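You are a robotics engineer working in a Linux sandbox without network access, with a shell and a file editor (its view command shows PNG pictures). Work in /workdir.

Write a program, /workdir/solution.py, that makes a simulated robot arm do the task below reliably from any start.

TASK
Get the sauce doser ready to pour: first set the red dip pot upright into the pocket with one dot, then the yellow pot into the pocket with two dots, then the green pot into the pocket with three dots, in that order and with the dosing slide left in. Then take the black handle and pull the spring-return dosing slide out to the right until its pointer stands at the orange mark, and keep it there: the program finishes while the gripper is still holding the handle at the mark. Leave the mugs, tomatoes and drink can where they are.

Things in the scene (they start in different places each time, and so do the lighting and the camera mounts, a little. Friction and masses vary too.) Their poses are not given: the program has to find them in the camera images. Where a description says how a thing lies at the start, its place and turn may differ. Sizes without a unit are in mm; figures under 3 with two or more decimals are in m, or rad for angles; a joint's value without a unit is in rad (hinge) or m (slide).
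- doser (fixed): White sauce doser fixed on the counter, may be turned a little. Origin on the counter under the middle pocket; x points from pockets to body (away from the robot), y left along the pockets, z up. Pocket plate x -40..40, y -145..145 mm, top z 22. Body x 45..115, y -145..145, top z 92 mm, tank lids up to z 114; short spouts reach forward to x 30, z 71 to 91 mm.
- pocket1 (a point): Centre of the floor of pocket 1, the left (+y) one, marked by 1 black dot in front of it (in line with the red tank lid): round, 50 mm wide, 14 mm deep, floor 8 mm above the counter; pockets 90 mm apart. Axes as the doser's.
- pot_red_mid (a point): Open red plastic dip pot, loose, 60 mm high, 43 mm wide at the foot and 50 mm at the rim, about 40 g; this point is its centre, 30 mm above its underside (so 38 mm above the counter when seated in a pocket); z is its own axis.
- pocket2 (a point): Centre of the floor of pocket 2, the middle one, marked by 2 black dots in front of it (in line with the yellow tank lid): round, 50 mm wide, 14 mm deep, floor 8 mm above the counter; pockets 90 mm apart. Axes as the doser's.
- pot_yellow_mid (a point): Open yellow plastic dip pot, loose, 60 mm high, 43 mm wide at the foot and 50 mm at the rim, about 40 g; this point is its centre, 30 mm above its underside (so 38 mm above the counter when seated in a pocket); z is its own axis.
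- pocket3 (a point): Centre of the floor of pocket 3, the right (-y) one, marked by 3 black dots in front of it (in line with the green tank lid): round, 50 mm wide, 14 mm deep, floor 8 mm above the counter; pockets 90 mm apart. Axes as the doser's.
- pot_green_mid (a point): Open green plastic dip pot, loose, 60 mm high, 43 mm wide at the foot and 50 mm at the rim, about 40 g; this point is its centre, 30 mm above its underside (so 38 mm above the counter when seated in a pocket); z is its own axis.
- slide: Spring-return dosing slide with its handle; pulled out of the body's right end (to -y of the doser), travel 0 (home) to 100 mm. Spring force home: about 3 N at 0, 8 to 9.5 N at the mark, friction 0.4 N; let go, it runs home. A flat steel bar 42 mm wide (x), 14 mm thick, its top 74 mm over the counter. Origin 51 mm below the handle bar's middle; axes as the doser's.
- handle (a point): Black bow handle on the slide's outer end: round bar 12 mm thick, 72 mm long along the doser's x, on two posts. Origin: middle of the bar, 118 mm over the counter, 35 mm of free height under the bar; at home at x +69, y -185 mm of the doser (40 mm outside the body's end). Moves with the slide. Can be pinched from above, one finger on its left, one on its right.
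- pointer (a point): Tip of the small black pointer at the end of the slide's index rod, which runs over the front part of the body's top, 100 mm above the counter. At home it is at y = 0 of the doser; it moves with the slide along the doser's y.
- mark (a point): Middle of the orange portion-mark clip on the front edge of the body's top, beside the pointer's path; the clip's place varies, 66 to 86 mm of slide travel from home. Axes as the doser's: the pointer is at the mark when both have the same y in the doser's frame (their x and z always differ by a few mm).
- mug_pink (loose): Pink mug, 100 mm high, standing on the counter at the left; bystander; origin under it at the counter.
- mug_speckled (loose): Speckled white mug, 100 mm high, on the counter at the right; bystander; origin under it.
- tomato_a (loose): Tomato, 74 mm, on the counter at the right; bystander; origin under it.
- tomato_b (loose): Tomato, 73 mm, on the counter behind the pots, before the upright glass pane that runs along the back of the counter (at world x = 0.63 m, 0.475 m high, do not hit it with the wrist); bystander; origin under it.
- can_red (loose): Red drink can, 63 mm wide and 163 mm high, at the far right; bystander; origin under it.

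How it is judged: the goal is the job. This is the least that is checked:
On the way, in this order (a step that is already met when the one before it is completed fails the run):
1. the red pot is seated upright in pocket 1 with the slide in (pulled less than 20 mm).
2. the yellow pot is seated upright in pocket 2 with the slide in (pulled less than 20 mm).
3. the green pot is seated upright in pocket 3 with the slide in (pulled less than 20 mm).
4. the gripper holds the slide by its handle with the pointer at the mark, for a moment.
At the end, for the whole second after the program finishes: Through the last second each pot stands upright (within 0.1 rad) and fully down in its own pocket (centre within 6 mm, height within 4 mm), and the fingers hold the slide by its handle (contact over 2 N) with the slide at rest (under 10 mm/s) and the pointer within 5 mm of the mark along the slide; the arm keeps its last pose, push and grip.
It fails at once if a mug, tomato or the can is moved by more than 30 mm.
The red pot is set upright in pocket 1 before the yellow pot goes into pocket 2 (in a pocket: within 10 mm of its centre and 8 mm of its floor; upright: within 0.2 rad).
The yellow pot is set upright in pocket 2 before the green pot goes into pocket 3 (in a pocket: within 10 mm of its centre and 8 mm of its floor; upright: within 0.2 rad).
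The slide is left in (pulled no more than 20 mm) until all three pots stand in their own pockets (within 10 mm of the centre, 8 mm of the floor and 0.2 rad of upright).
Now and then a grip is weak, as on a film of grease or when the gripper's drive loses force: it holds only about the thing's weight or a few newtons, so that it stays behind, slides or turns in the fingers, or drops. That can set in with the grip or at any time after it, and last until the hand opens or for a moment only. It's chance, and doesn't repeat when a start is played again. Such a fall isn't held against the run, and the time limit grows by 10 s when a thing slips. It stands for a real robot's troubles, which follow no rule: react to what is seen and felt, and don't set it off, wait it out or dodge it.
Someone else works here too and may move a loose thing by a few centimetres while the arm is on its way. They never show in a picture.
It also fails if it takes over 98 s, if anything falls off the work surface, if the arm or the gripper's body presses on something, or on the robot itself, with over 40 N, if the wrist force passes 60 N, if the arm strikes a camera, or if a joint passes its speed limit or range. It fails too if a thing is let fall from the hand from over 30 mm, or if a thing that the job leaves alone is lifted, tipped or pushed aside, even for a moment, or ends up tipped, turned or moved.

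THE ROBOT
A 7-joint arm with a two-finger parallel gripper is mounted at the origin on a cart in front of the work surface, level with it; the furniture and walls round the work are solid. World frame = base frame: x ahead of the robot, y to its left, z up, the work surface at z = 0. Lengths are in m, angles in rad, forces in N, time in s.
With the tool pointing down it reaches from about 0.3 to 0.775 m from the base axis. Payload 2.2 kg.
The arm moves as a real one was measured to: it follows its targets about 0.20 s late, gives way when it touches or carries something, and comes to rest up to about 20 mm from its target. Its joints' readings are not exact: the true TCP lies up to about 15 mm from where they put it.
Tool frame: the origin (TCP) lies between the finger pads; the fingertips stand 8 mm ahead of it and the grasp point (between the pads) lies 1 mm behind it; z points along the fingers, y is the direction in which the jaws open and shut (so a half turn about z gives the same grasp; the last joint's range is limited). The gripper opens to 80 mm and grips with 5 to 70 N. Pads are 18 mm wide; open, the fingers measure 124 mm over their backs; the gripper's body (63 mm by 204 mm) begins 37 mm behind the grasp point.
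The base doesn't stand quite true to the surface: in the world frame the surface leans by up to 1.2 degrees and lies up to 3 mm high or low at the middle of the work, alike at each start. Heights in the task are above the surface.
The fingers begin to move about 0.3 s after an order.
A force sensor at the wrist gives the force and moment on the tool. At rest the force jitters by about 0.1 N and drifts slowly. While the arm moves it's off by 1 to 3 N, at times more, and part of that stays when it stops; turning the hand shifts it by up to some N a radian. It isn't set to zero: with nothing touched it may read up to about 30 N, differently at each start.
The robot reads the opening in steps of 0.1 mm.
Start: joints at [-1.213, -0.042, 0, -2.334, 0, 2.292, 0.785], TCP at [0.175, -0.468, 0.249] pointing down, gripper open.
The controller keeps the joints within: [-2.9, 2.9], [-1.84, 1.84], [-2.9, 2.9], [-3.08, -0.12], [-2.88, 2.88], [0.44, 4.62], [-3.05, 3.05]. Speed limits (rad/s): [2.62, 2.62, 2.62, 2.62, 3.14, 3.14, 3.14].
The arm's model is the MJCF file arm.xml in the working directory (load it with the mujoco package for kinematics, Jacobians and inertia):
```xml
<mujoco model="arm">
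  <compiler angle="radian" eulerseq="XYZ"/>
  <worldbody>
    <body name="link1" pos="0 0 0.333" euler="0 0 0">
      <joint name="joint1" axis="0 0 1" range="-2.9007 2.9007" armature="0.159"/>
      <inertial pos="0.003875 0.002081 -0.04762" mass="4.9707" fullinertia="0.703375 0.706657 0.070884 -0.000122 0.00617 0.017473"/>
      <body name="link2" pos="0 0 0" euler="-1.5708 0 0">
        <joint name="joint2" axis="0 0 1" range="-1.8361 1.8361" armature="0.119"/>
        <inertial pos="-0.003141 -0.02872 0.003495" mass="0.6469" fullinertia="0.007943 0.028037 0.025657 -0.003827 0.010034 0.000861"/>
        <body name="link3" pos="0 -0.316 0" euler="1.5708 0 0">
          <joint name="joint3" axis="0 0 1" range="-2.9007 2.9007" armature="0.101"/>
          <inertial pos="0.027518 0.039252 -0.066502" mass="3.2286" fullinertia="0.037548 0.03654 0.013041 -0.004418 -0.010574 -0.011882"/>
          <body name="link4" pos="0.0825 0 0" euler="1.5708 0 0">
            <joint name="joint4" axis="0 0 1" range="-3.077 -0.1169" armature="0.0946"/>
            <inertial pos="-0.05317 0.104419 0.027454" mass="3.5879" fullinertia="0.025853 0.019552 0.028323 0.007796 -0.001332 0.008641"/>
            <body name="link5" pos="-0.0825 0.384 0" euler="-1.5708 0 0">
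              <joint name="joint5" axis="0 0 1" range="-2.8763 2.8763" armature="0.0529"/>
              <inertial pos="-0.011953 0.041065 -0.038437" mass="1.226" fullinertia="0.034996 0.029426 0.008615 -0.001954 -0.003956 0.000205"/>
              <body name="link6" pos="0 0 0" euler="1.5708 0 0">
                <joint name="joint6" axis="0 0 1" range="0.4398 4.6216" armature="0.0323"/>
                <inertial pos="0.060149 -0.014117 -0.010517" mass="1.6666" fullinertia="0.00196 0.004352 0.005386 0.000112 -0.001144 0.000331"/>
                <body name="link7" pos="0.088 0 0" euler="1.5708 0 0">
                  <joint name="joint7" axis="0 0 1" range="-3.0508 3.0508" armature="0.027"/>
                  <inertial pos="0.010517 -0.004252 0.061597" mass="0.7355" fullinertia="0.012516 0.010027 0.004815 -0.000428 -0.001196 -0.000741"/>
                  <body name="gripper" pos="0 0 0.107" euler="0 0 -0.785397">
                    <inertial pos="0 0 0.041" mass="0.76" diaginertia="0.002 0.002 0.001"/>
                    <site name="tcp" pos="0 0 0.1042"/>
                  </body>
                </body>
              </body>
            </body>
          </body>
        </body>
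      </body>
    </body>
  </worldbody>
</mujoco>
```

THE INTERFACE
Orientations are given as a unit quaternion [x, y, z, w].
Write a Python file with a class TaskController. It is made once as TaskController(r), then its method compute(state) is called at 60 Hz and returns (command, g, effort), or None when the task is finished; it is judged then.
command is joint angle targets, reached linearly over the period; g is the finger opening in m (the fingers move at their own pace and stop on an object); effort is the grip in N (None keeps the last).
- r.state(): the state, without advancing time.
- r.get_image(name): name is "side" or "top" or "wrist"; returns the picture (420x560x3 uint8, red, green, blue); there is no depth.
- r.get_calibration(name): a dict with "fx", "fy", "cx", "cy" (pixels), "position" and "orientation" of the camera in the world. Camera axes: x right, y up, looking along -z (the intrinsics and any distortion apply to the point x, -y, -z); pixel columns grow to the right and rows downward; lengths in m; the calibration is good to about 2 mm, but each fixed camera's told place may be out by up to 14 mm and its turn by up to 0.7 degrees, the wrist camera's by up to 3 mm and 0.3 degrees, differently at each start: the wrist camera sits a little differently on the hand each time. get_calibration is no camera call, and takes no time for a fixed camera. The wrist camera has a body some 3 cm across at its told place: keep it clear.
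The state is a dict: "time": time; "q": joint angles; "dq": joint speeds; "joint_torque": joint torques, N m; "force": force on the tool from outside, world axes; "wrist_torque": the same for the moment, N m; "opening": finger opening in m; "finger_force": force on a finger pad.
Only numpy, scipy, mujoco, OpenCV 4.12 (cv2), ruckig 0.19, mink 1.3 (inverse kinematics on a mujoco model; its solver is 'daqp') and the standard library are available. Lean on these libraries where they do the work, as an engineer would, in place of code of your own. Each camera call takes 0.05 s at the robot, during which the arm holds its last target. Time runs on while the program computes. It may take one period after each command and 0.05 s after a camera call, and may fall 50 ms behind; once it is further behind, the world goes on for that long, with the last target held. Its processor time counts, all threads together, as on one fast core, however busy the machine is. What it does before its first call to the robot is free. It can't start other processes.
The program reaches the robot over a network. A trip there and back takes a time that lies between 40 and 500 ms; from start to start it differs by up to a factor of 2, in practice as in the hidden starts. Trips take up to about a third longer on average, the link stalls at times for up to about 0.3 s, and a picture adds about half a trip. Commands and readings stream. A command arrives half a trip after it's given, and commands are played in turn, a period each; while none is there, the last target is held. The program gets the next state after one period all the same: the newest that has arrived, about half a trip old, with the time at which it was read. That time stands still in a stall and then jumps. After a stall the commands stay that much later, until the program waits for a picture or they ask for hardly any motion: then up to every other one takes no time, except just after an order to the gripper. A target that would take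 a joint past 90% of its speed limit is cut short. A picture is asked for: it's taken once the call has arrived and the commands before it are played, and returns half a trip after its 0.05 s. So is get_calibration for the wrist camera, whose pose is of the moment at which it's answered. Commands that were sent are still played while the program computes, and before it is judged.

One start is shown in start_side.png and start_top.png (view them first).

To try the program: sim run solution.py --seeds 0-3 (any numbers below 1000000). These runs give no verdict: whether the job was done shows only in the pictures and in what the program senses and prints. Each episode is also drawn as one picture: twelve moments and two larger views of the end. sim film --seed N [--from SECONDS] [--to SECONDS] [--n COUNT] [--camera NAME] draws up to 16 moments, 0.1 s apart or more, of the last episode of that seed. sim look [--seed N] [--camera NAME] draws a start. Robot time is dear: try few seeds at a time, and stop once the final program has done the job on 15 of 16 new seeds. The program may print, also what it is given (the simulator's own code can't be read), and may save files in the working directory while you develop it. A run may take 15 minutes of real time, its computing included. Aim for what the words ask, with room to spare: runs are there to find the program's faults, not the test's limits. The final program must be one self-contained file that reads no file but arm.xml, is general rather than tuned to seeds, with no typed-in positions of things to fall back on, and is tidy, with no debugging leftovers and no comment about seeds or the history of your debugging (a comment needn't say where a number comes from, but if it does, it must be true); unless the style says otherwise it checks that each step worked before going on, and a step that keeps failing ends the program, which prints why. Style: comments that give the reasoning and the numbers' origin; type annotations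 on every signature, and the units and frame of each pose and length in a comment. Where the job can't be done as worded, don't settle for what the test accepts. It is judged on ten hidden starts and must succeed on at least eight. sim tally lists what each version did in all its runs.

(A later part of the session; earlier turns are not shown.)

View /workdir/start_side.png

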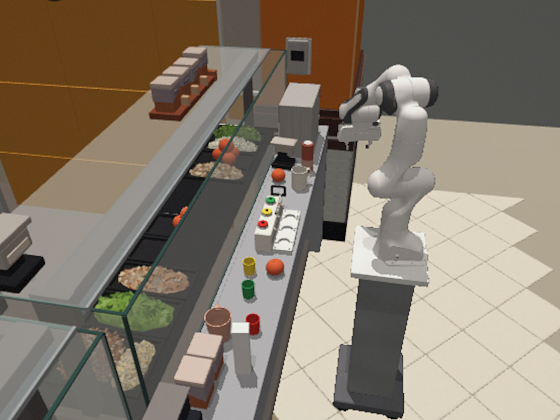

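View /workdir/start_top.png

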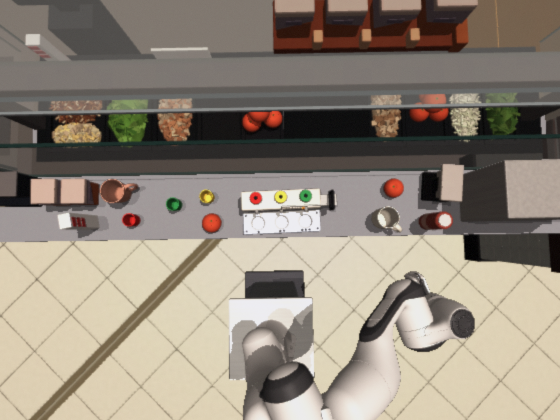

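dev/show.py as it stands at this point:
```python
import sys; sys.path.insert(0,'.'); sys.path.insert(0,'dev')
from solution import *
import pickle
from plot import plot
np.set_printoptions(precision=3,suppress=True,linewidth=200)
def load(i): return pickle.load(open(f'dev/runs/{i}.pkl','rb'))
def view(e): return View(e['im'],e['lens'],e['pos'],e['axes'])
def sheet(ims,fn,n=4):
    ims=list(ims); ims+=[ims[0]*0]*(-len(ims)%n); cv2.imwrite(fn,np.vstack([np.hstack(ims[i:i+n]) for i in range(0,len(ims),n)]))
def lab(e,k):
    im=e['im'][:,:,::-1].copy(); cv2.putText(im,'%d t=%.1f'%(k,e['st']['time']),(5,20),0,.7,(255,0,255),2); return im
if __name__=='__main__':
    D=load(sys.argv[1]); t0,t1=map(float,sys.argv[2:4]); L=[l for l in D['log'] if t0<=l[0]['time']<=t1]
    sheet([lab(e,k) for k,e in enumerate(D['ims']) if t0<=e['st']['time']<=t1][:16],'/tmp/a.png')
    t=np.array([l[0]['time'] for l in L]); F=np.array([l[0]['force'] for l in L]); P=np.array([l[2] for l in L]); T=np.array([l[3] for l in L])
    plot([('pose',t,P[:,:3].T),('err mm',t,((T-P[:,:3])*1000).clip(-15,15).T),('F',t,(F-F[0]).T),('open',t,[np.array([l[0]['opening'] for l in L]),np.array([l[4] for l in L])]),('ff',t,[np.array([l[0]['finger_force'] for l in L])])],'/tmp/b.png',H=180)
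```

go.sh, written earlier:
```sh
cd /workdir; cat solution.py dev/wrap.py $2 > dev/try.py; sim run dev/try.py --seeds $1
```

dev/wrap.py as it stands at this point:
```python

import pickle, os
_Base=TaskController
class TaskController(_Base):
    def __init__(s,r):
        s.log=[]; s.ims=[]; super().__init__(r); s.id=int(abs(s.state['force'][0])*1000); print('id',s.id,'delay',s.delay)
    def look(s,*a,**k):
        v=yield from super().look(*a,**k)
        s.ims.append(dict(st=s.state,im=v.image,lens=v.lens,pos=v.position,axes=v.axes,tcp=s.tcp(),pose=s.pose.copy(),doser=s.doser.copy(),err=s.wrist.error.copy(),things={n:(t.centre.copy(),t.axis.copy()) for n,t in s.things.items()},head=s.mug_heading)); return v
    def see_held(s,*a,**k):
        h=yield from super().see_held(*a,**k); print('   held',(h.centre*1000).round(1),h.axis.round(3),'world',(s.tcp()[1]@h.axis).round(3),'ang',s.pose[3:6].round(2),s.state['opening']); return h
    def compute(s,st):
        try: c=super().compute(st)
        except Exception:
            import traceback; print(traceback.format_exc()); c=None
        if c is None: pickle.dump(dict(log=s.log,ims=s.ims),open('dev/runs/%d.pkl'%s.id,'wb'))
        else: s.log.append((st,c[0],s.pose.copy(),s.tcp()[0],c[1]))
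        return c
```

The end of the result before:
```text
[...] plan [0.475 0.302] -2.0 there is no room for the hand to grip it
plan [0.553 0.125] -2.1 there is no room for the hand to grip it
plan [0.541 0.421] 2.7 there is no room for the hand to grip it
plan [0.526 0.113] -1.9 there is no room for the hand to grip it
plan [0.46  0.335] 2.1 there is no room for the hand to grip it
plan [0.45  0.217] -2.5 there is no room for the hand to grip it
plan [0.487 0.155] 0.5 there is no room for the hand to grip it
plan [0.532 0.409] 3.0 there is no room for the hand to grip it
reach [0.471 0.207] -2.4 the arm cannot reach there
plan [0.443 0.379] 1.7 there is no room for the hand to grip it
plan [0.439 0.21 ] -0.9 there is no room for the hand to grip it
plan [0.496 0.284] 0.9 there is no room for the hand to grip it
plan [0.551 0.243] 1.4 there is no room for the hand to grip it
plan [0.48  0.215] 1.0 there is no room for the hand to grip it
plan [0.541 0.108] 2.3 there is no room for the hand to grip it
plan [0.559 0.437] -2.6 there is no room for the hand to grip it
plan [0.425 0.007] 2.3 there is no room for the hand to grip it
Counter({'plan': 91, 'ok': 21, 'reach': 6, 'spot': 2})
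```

```bash
cd /workdir; sed -i "s/h=yield from super().see_held(\*a,\*\*k); print.*/h=yield from super().see_held(*a,**k); return h/" dev/wrap.py
python - <<'E'
s=open('dev/wrap.py').read()
s=s.replace("        try: c=super().compute(st)","""        w=.3<st['finger_force']<10 and s.opening==0
        s.wk=getattr(s,'wk',0)+1 if w else 0
        if s.wk==4: print('   WEAK at',st['time'],s.tcp()[0].round(3),st['finger_force'])
        try: c=super().compute(st)""")
open('dev/wrap.py','w').write(s)
E
bash dev/go.sh 107,103,165,148,151,179,147,130 | grep -v 'is seated'
```

```text
seed 107: ran (55.38 s, 0.71 s of it while the program computed)
  peaks (forces smoothed over 0.04 s; joint_speed as a share of its limit): {'wrist_N': 10.03, 'joint_speed': 0.59}
  printed:
    id 711 delay 0.2
      9.5 s  red pot gripped with 32 mm of room
     20.1 s  yellow pot gripped with 12 mm of room
     22.6 s  yellow pot stood in the open
     28.4 s  yellow pot gripped with 16 mm of room
     40.6 s  green pot gripped with 39 mm of room
     48.0 s  mark at 84.6 mm of travel
     53.2 s  slide +2.8 mm short of the mark, pulling 7.7 N
     53.9 s  slide +0.4 mm short of the mark, pulling 7.9 N
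seed 103: ran (54.72 s, 0.65 s of it while the program computed)
  peaks (forces smoothed over 0.04 s; joint_speed as a share of its limit): {'wrist_N': 9.99, 'joint_speed': 0.6}; upsets: ['pot_red was moved 18 mm at 6.2 s']
  printed:
    id 3372 delay 0.1833
     10.4 s  red pot gripped with 25 mm of room
     21.7 s  yellow pot gripped with 25 mm of room
     32.6 s  green pot gripped with 18 mm of room
     35.0 s  green pot stood in the open
     40.2 s  green pot gripped with 18 mm of room
     47.5 s  mark at 83.7 mm of travel
     52.6 s  slide +2.7 mm short of the mark, pulling 8.4 N
     53.2 s  slide +0.4 mm short of the mark, pulling 8.4 N
seed 165: stopped at 66.76 s: the force at the wrist passed 60 N (66.76 s, 0.5 s of it while the program computed)
  peaks (forces smoothed over 0.04 s; joint_speed as a share of its limit): {'wrist_N': 60.13, 'joint_speed': 0.6}
  printed:
    id 8829 delay 0.2
     10.3 s  red pot gripped with 10 mm of room
     21.4 s  yellow pot gripped with 17 mm of room
     32.1 s  green pot gripped with 2 mm of room
     35.8 s  green pot stood in the open
     41.4 s  green pot gripped with 8 mm of room
     44.9 s  seating the green pot: the grip gave way
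     50.7 s  green pot gripped with 9 mm of room
     57.9 s  mark at 83.8 mm of travel
     63.3 s  slide +27.1 mm short of the mark, pulling 19.0 N
     64.5 s  slide +23.7 mm short of the mark, pulling 30.2 N
     65.5 s  slide +20.8 mm short of the mark, pulling 39.9 N
     66.5 s  slide +18.4 mm short of the mark, pulling 48.7 N
seed 148: ran (57.15 s, 0.7 s of it while the program computed)
  peaks (forces smoothed over 0.04 s; joint_speed as a share of its limit): {'wrist_N': 8.55, 'joint_speed': 0.6}
  printed:
    id 10560 delay 0.2
      9.8 s  red pot gripped with 27 mm of room
     21.8 s  yellow pot gripped with 17 mm of room
     34.7 s  green pot gripped with 17 mm of room
     37.4 s  green pot stood in the open
     42.7 s  green pot gripped with 18 mm of room
     50.6 s  mark at 66.8 mm of travel
     55.7 s  slide +0.6 mm short of the mark, pulling 7.1 N
seed 151: ran (54.44 s, 0.53 s of it while the program computed)
  peaks (forces smoothed over 0.04 s; joint_speed as a share of its limit): {'wrist_N': 9.42, 'joint_speed': 0.61}
  printed:
    id 1912 delay 0.2
      9.5 s  red pot gripped with 13 mm of room
     12.1 s  red pot stood in the open
     17.8 s  red pot gripped with 16 mm of room
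     28.4 s  yellow pot gripped with 25 mm of room
     39.5 s  green pot gripped with 39 mm of room
     47.1 s  mark at 76.9 mm of travel
     52.2 s  slide +1.9 mm short of the mark, pulling 7.7 N
     52.8 s  slide +0.4 mm short of the mark, pulling 7.9 N
seed 179: ran (60.92 s, 0.45 s of it while the program computed)
  peaks (forces smoothed over 0.04 s; joint_speed as a share of its limit): {'wrist_N': 10.45, 'joint_speed': 0.6}
  printed:
    id 18766 delay 0.19169999999999998
     10.0 s  red pot gripped with 8 mm of room
     13.8 s  red pot stood in the open
     18.9 s  red pot gripped with 18 mm of room
     29.5 s  yellow pot gripped with 25 mm of room
       WEAK at 29.7917 [0.433 0.183 0.047] 2.0060255212462152
     30.6 s  seating the yellow pot: the grip gave way
     35.4 s  yellow pot gripped with 25 mm of room
     46.4 s  green pot gripped with 39 mm of room
     53.7 s  mark at 83.5 mm of travel
     58.9 s  slide +3.5 mm short of the mark, pulling 8.2 N
     59.5 s  slide +0.7 mm short of the mark, pulling 8.6 N
seed 147: ran (55.28 s, 0.63 s of it while the program computed)
  peaks (forces smoothed over 0.04 s; joint_speed as a share of its limit): {'wrist_N': 9.67, 'joint_speed': 0.6}; upsets: ['pot_red was moved 27 mm at 5.0 s']
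  printed:
    id 890 delay 0.19169999999999998
      9.2 s  red pot gripped with 20 mm of room
     20.3 s  yellow pot gripped with 15 mm of room
     22.8 s  yellow pot stood in the open
     28.5 s  yellow pot gripped with 16 mm of room
     40.4 s  green pot gripped with 27 mm of room
     48.0 s  mark at 80.3 mm of travel
     53.2 s  slide +2.2 mm short of the mark, pulling 7.9 N
     53.9 s  slide +0.5 mm short of the mark, pulling 8.1 N
seed 130: ran (55.19 s, 0.68 s of it while the program computed)
  peaks (forces smoothed over 0.04 s; joint_speed as a share of its limit): {'wrist_N': 9.44, 'joint_speed': 0.6}; upsets: ['pot_red was moved 34 mm at 5.7 s']
  printed:
    id 2364 delay 0.175
     10.1 s  red pot gripped with 6 mm of room
     13.5 s  red pot stood in the open
     19.1 s  red pot gripped with 17 mm of room
     30.2 s  yellow pot gripped with 25 mm of room
     41.3 s  green pot gripped with 39 mm of room
     48.2 s  mark at 77.2 mm of travel
     53.3 s  slide +1.9 mm short of the mark, pulling 7.6 N
     53.8 s  slide +0.3 mm short of the mark, pulling 7.7 N
seed 103 drawn, picture: /workdir/pics/film_24_103.png
seed 107 drawn, picture: /workdir/pics/film_24_107.png
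seed 130 drawn, picture: /workdir/pics/film_24_130.png
seed 147 drawn, picture: /workdir/pics/film_24_147.png
seed 148 drawn, picture: /workdir/pics/film_24_148.png
seed 151 drawn, picture: /workdir/pics/film_24_151.png
seed 165 drawn, picture: /workdir/pics/film_24_165.png
seed 179 drawn, picture: /workdir/pics/film_24_179.png
8 run
```

```bash
cd /workdir; sim film --seed 165 --from 57 --to 66.7 --n 8 --camera wrist; sim film --seed 165 --from 30 --to 47 --n 16 --camera wrist;  python -c "
import cv2,numpy as np
a=cv2.imread('pics/film_24_165.png')[675:]; cv2.imwrite('/tmp/a.png',cv2.resize(a,None,fx=1.7,fy=1.7,interpolation=cv2.INTER_CUBIC))"
```

View /tmp/a.png

View /workdir/pics/part_2_165.png

View /workdir/pics/part_3_165.png

```text
picture: /workdir/pics/part_2_165.png
picture: /workdir/pics/part_3_165.png
```

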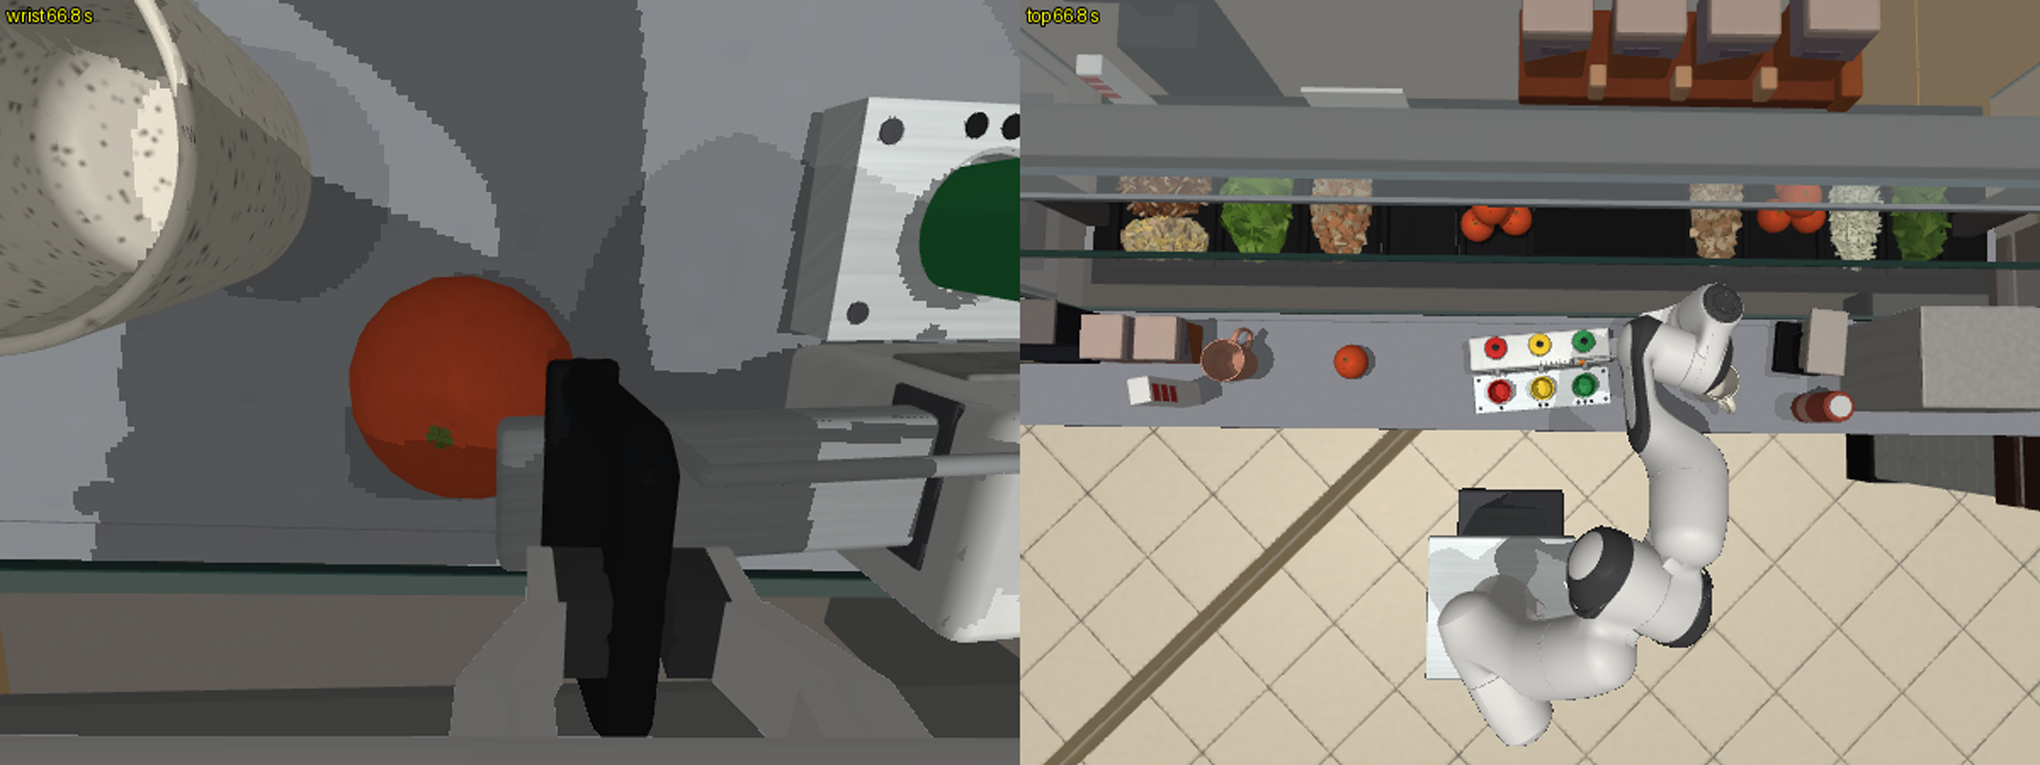

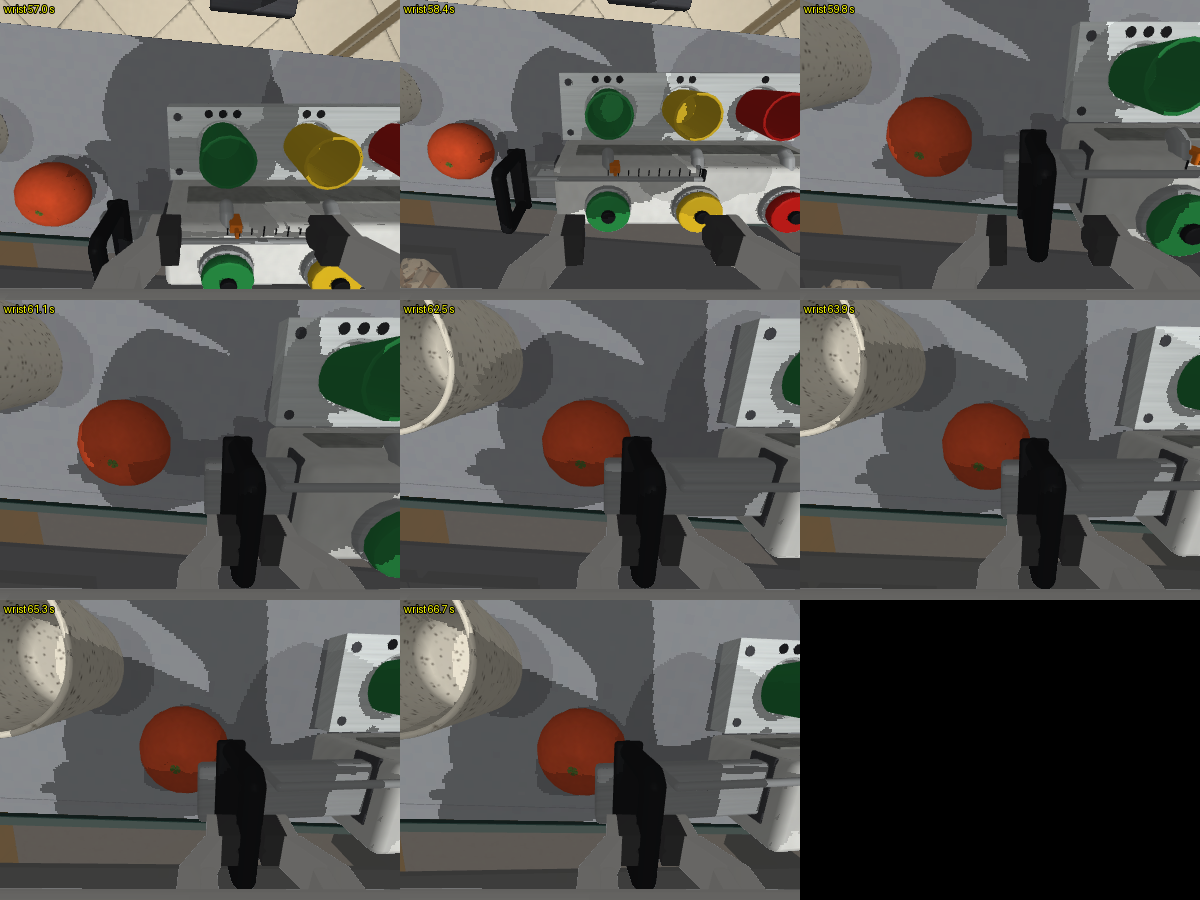

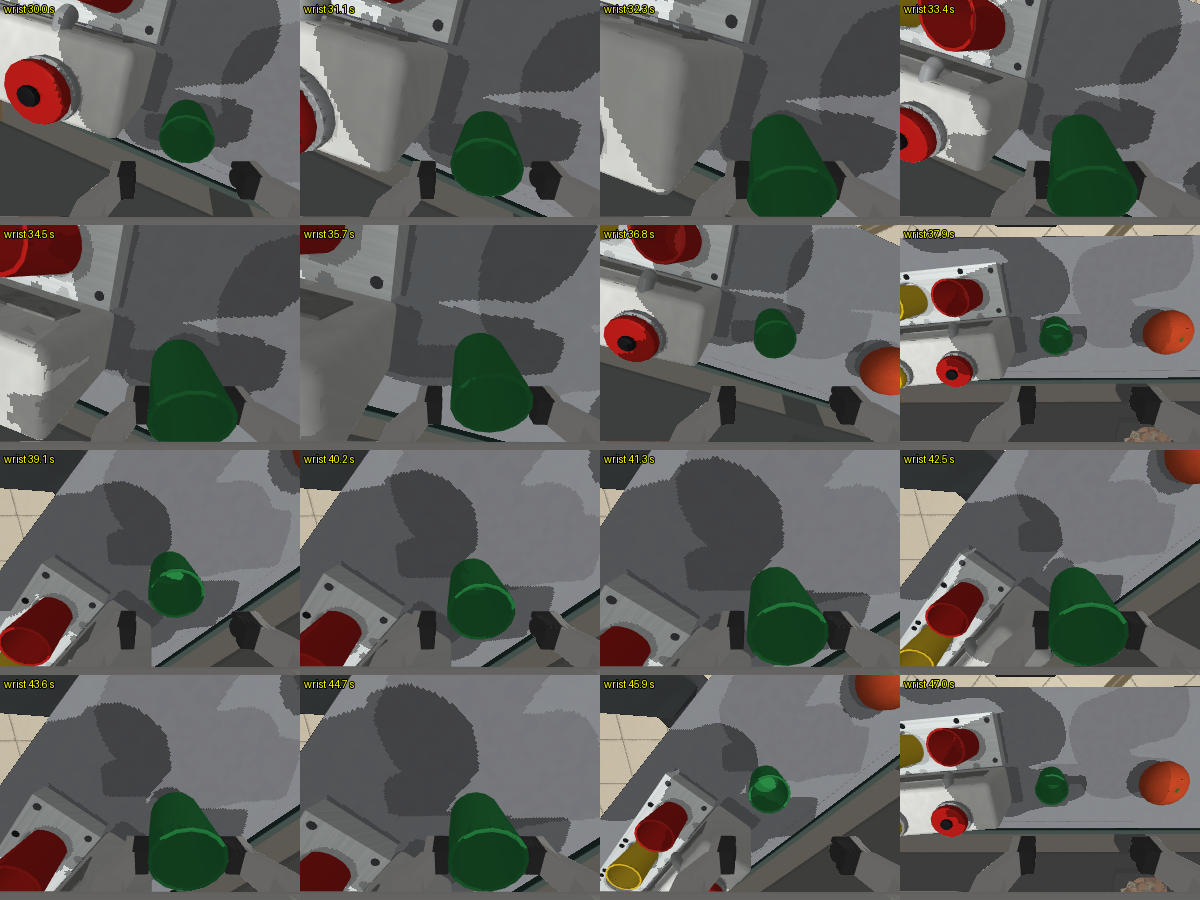

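```bash
cd /workdir; cat > dev/tom.py <<'E'
from show import *
import glob
R0=Rotation.from_quat([-0.014,0.02,0.7107,-0.703]).as_matrix()@FLIP; rows=[]
for f in sorted(glob.glob('dev/tops/*.png')):
    im=cv2.imread(f)[:,:,::-1].copy(); V=View(im,np.array([367.15,367.15,278.33,205.64]),np.array([.426,-.025,1.403]),R0); d,T=survey(V)
    P=[to_doser(d,p) for s,p in disc_peaks(V,'tomato',.04,.032)]; P=[p for p in P if p[1]<-.15]
    rows.append((f[9:12],P[0][:2]*1000))
for r in sorted(rows,key=lambda r:-r[1][1])[:32]: print(*r)
# shape of the right-hand tomato and the slide's end from wrist pictures
for fn in glob.glob('dev/runs/*.pkl'):
    D=pickle.load(open(fn,'rb')); O=[]
    for e in D['ims']:
        v=view(e)
        for o in v.outlines(WRIST_COLOUR['tomato'],2500):
            g=v.at_height(centroid(o),.032); ed=v.sharpen(o)
            if to_doser(e['doser'],g)[1]<-.16 and len(ed)>100 and g[0]<.63: O.append((v,ed[::2],g))
    if len(O)<3: continue
    f=lambda g:rings([(g[0]*np.cos(a),g[1]+g[1]*np.sin(a)) for a in np.radians(np.arange(-80,81,16))])
    s=least_squares(lambda x:np.concatenate([v.outside(f(x[:2]/1000)+np.r_[x[2:]/1000,0],ed) for v,ed,_ in O]),np.r_[36,32,O[0][2][:2]*1000],loss='cauchy',f_scale=1)
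    print(fn,len(O),s.x[:2],to_doser(e['doser'],np.r_[s.x[2:]/1000,0])[:2]*1000)
e=load(537)['ims']; 
for k in (20,22):
    v=view(e[k]); print(to_doser(e[k]['doser'],v.at_height(np.array([[283,205],[283,272]] if k==20 else [[286,226],[286,306]]),.074))*1000, to_doser(e[k]['doser'],e[k]['tcp'][0])*1000)
E
python dev/tom.py
```

```text
121 [ 108.206 -248.677]
136 [  92.421 -253.254]
165 [  50.698 -263.508]
130 [  15.241 -272.202]
128 [  76.431 -275.182]
152 [  90.43  -280.599]
131 [  88.227 -294.319]
127 [  48.034 -299.74 ]
154 [ 139.235 -305.165]
161 [ 123.797 -305.225]
177 [  48.32  -309.415]
179 [ 133.211 -315.819]
164 [ 113.325 -319.196]
115 [  48.842 -319.665]
146 [  86.8  -320.05]
158 [ 106.537 -320.536]
107 [  79.166 -320.932]
169 [  89.653 -321.699]
110 [ 127.395 -321.793]
176 [  97.654 -322.616]
101 [  84.191 -323.476]
145 [  99.083 -324.725]
123 [ 128.385 -329.558]
166 [ 100.208 -332.149]
148 [  71.591 -332.85 ]
108 [  69.797 -334.457]
113 [  91.885 -334.993]
167 [  83.276 -337.826]
162 [  79.089 -338.322]
106 [ 103.329 -340.023]
100 [ 133.494 -340.823]
149 [  80.55  -340.949]
dev/runs/7225.pkl 7 [35.774 31.563] [ 130.242 -287.002]
dev/runs/3362.pkl 4 [36.345 30.664] [ 139.772 -354.735]
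dev/runs/3372.pkl 3 [38.023 23.112] [  63.686 -399.737]
dev/runs/6627.pkl 8 [36.587 29.993] [   5.63  -238.202]
dev/runs/890.pkl 3 [36.705 29.865] [ 106.136 -369.355]
dev/runs/10560.pkl 4 [36.536 32.998] [  70.288 -329.98 ]
dev/runs/2364.pkl 6 [36.329 30.143] [  11.543 -279.185]
dev/runs/711.pkl 5 [35.927 31.786] [  76.518 -322.533]
dev/runs/1912.pkl 3 [36.584 33.162] [  99.594 -395.72 ]
dev/runs/18766.pkl 5 [36.192 30.496] [ 134.21  -320.116]
[[  49.021 -205.049   72.994]
 [  91.503 -204.656   72.994]] [  69.961 -184.225  148.14 ]
[[  47.189 -276.284   72.857]
 [  91.451 -275.711   72.857]] [  69.23  -256.179  117.506]
```

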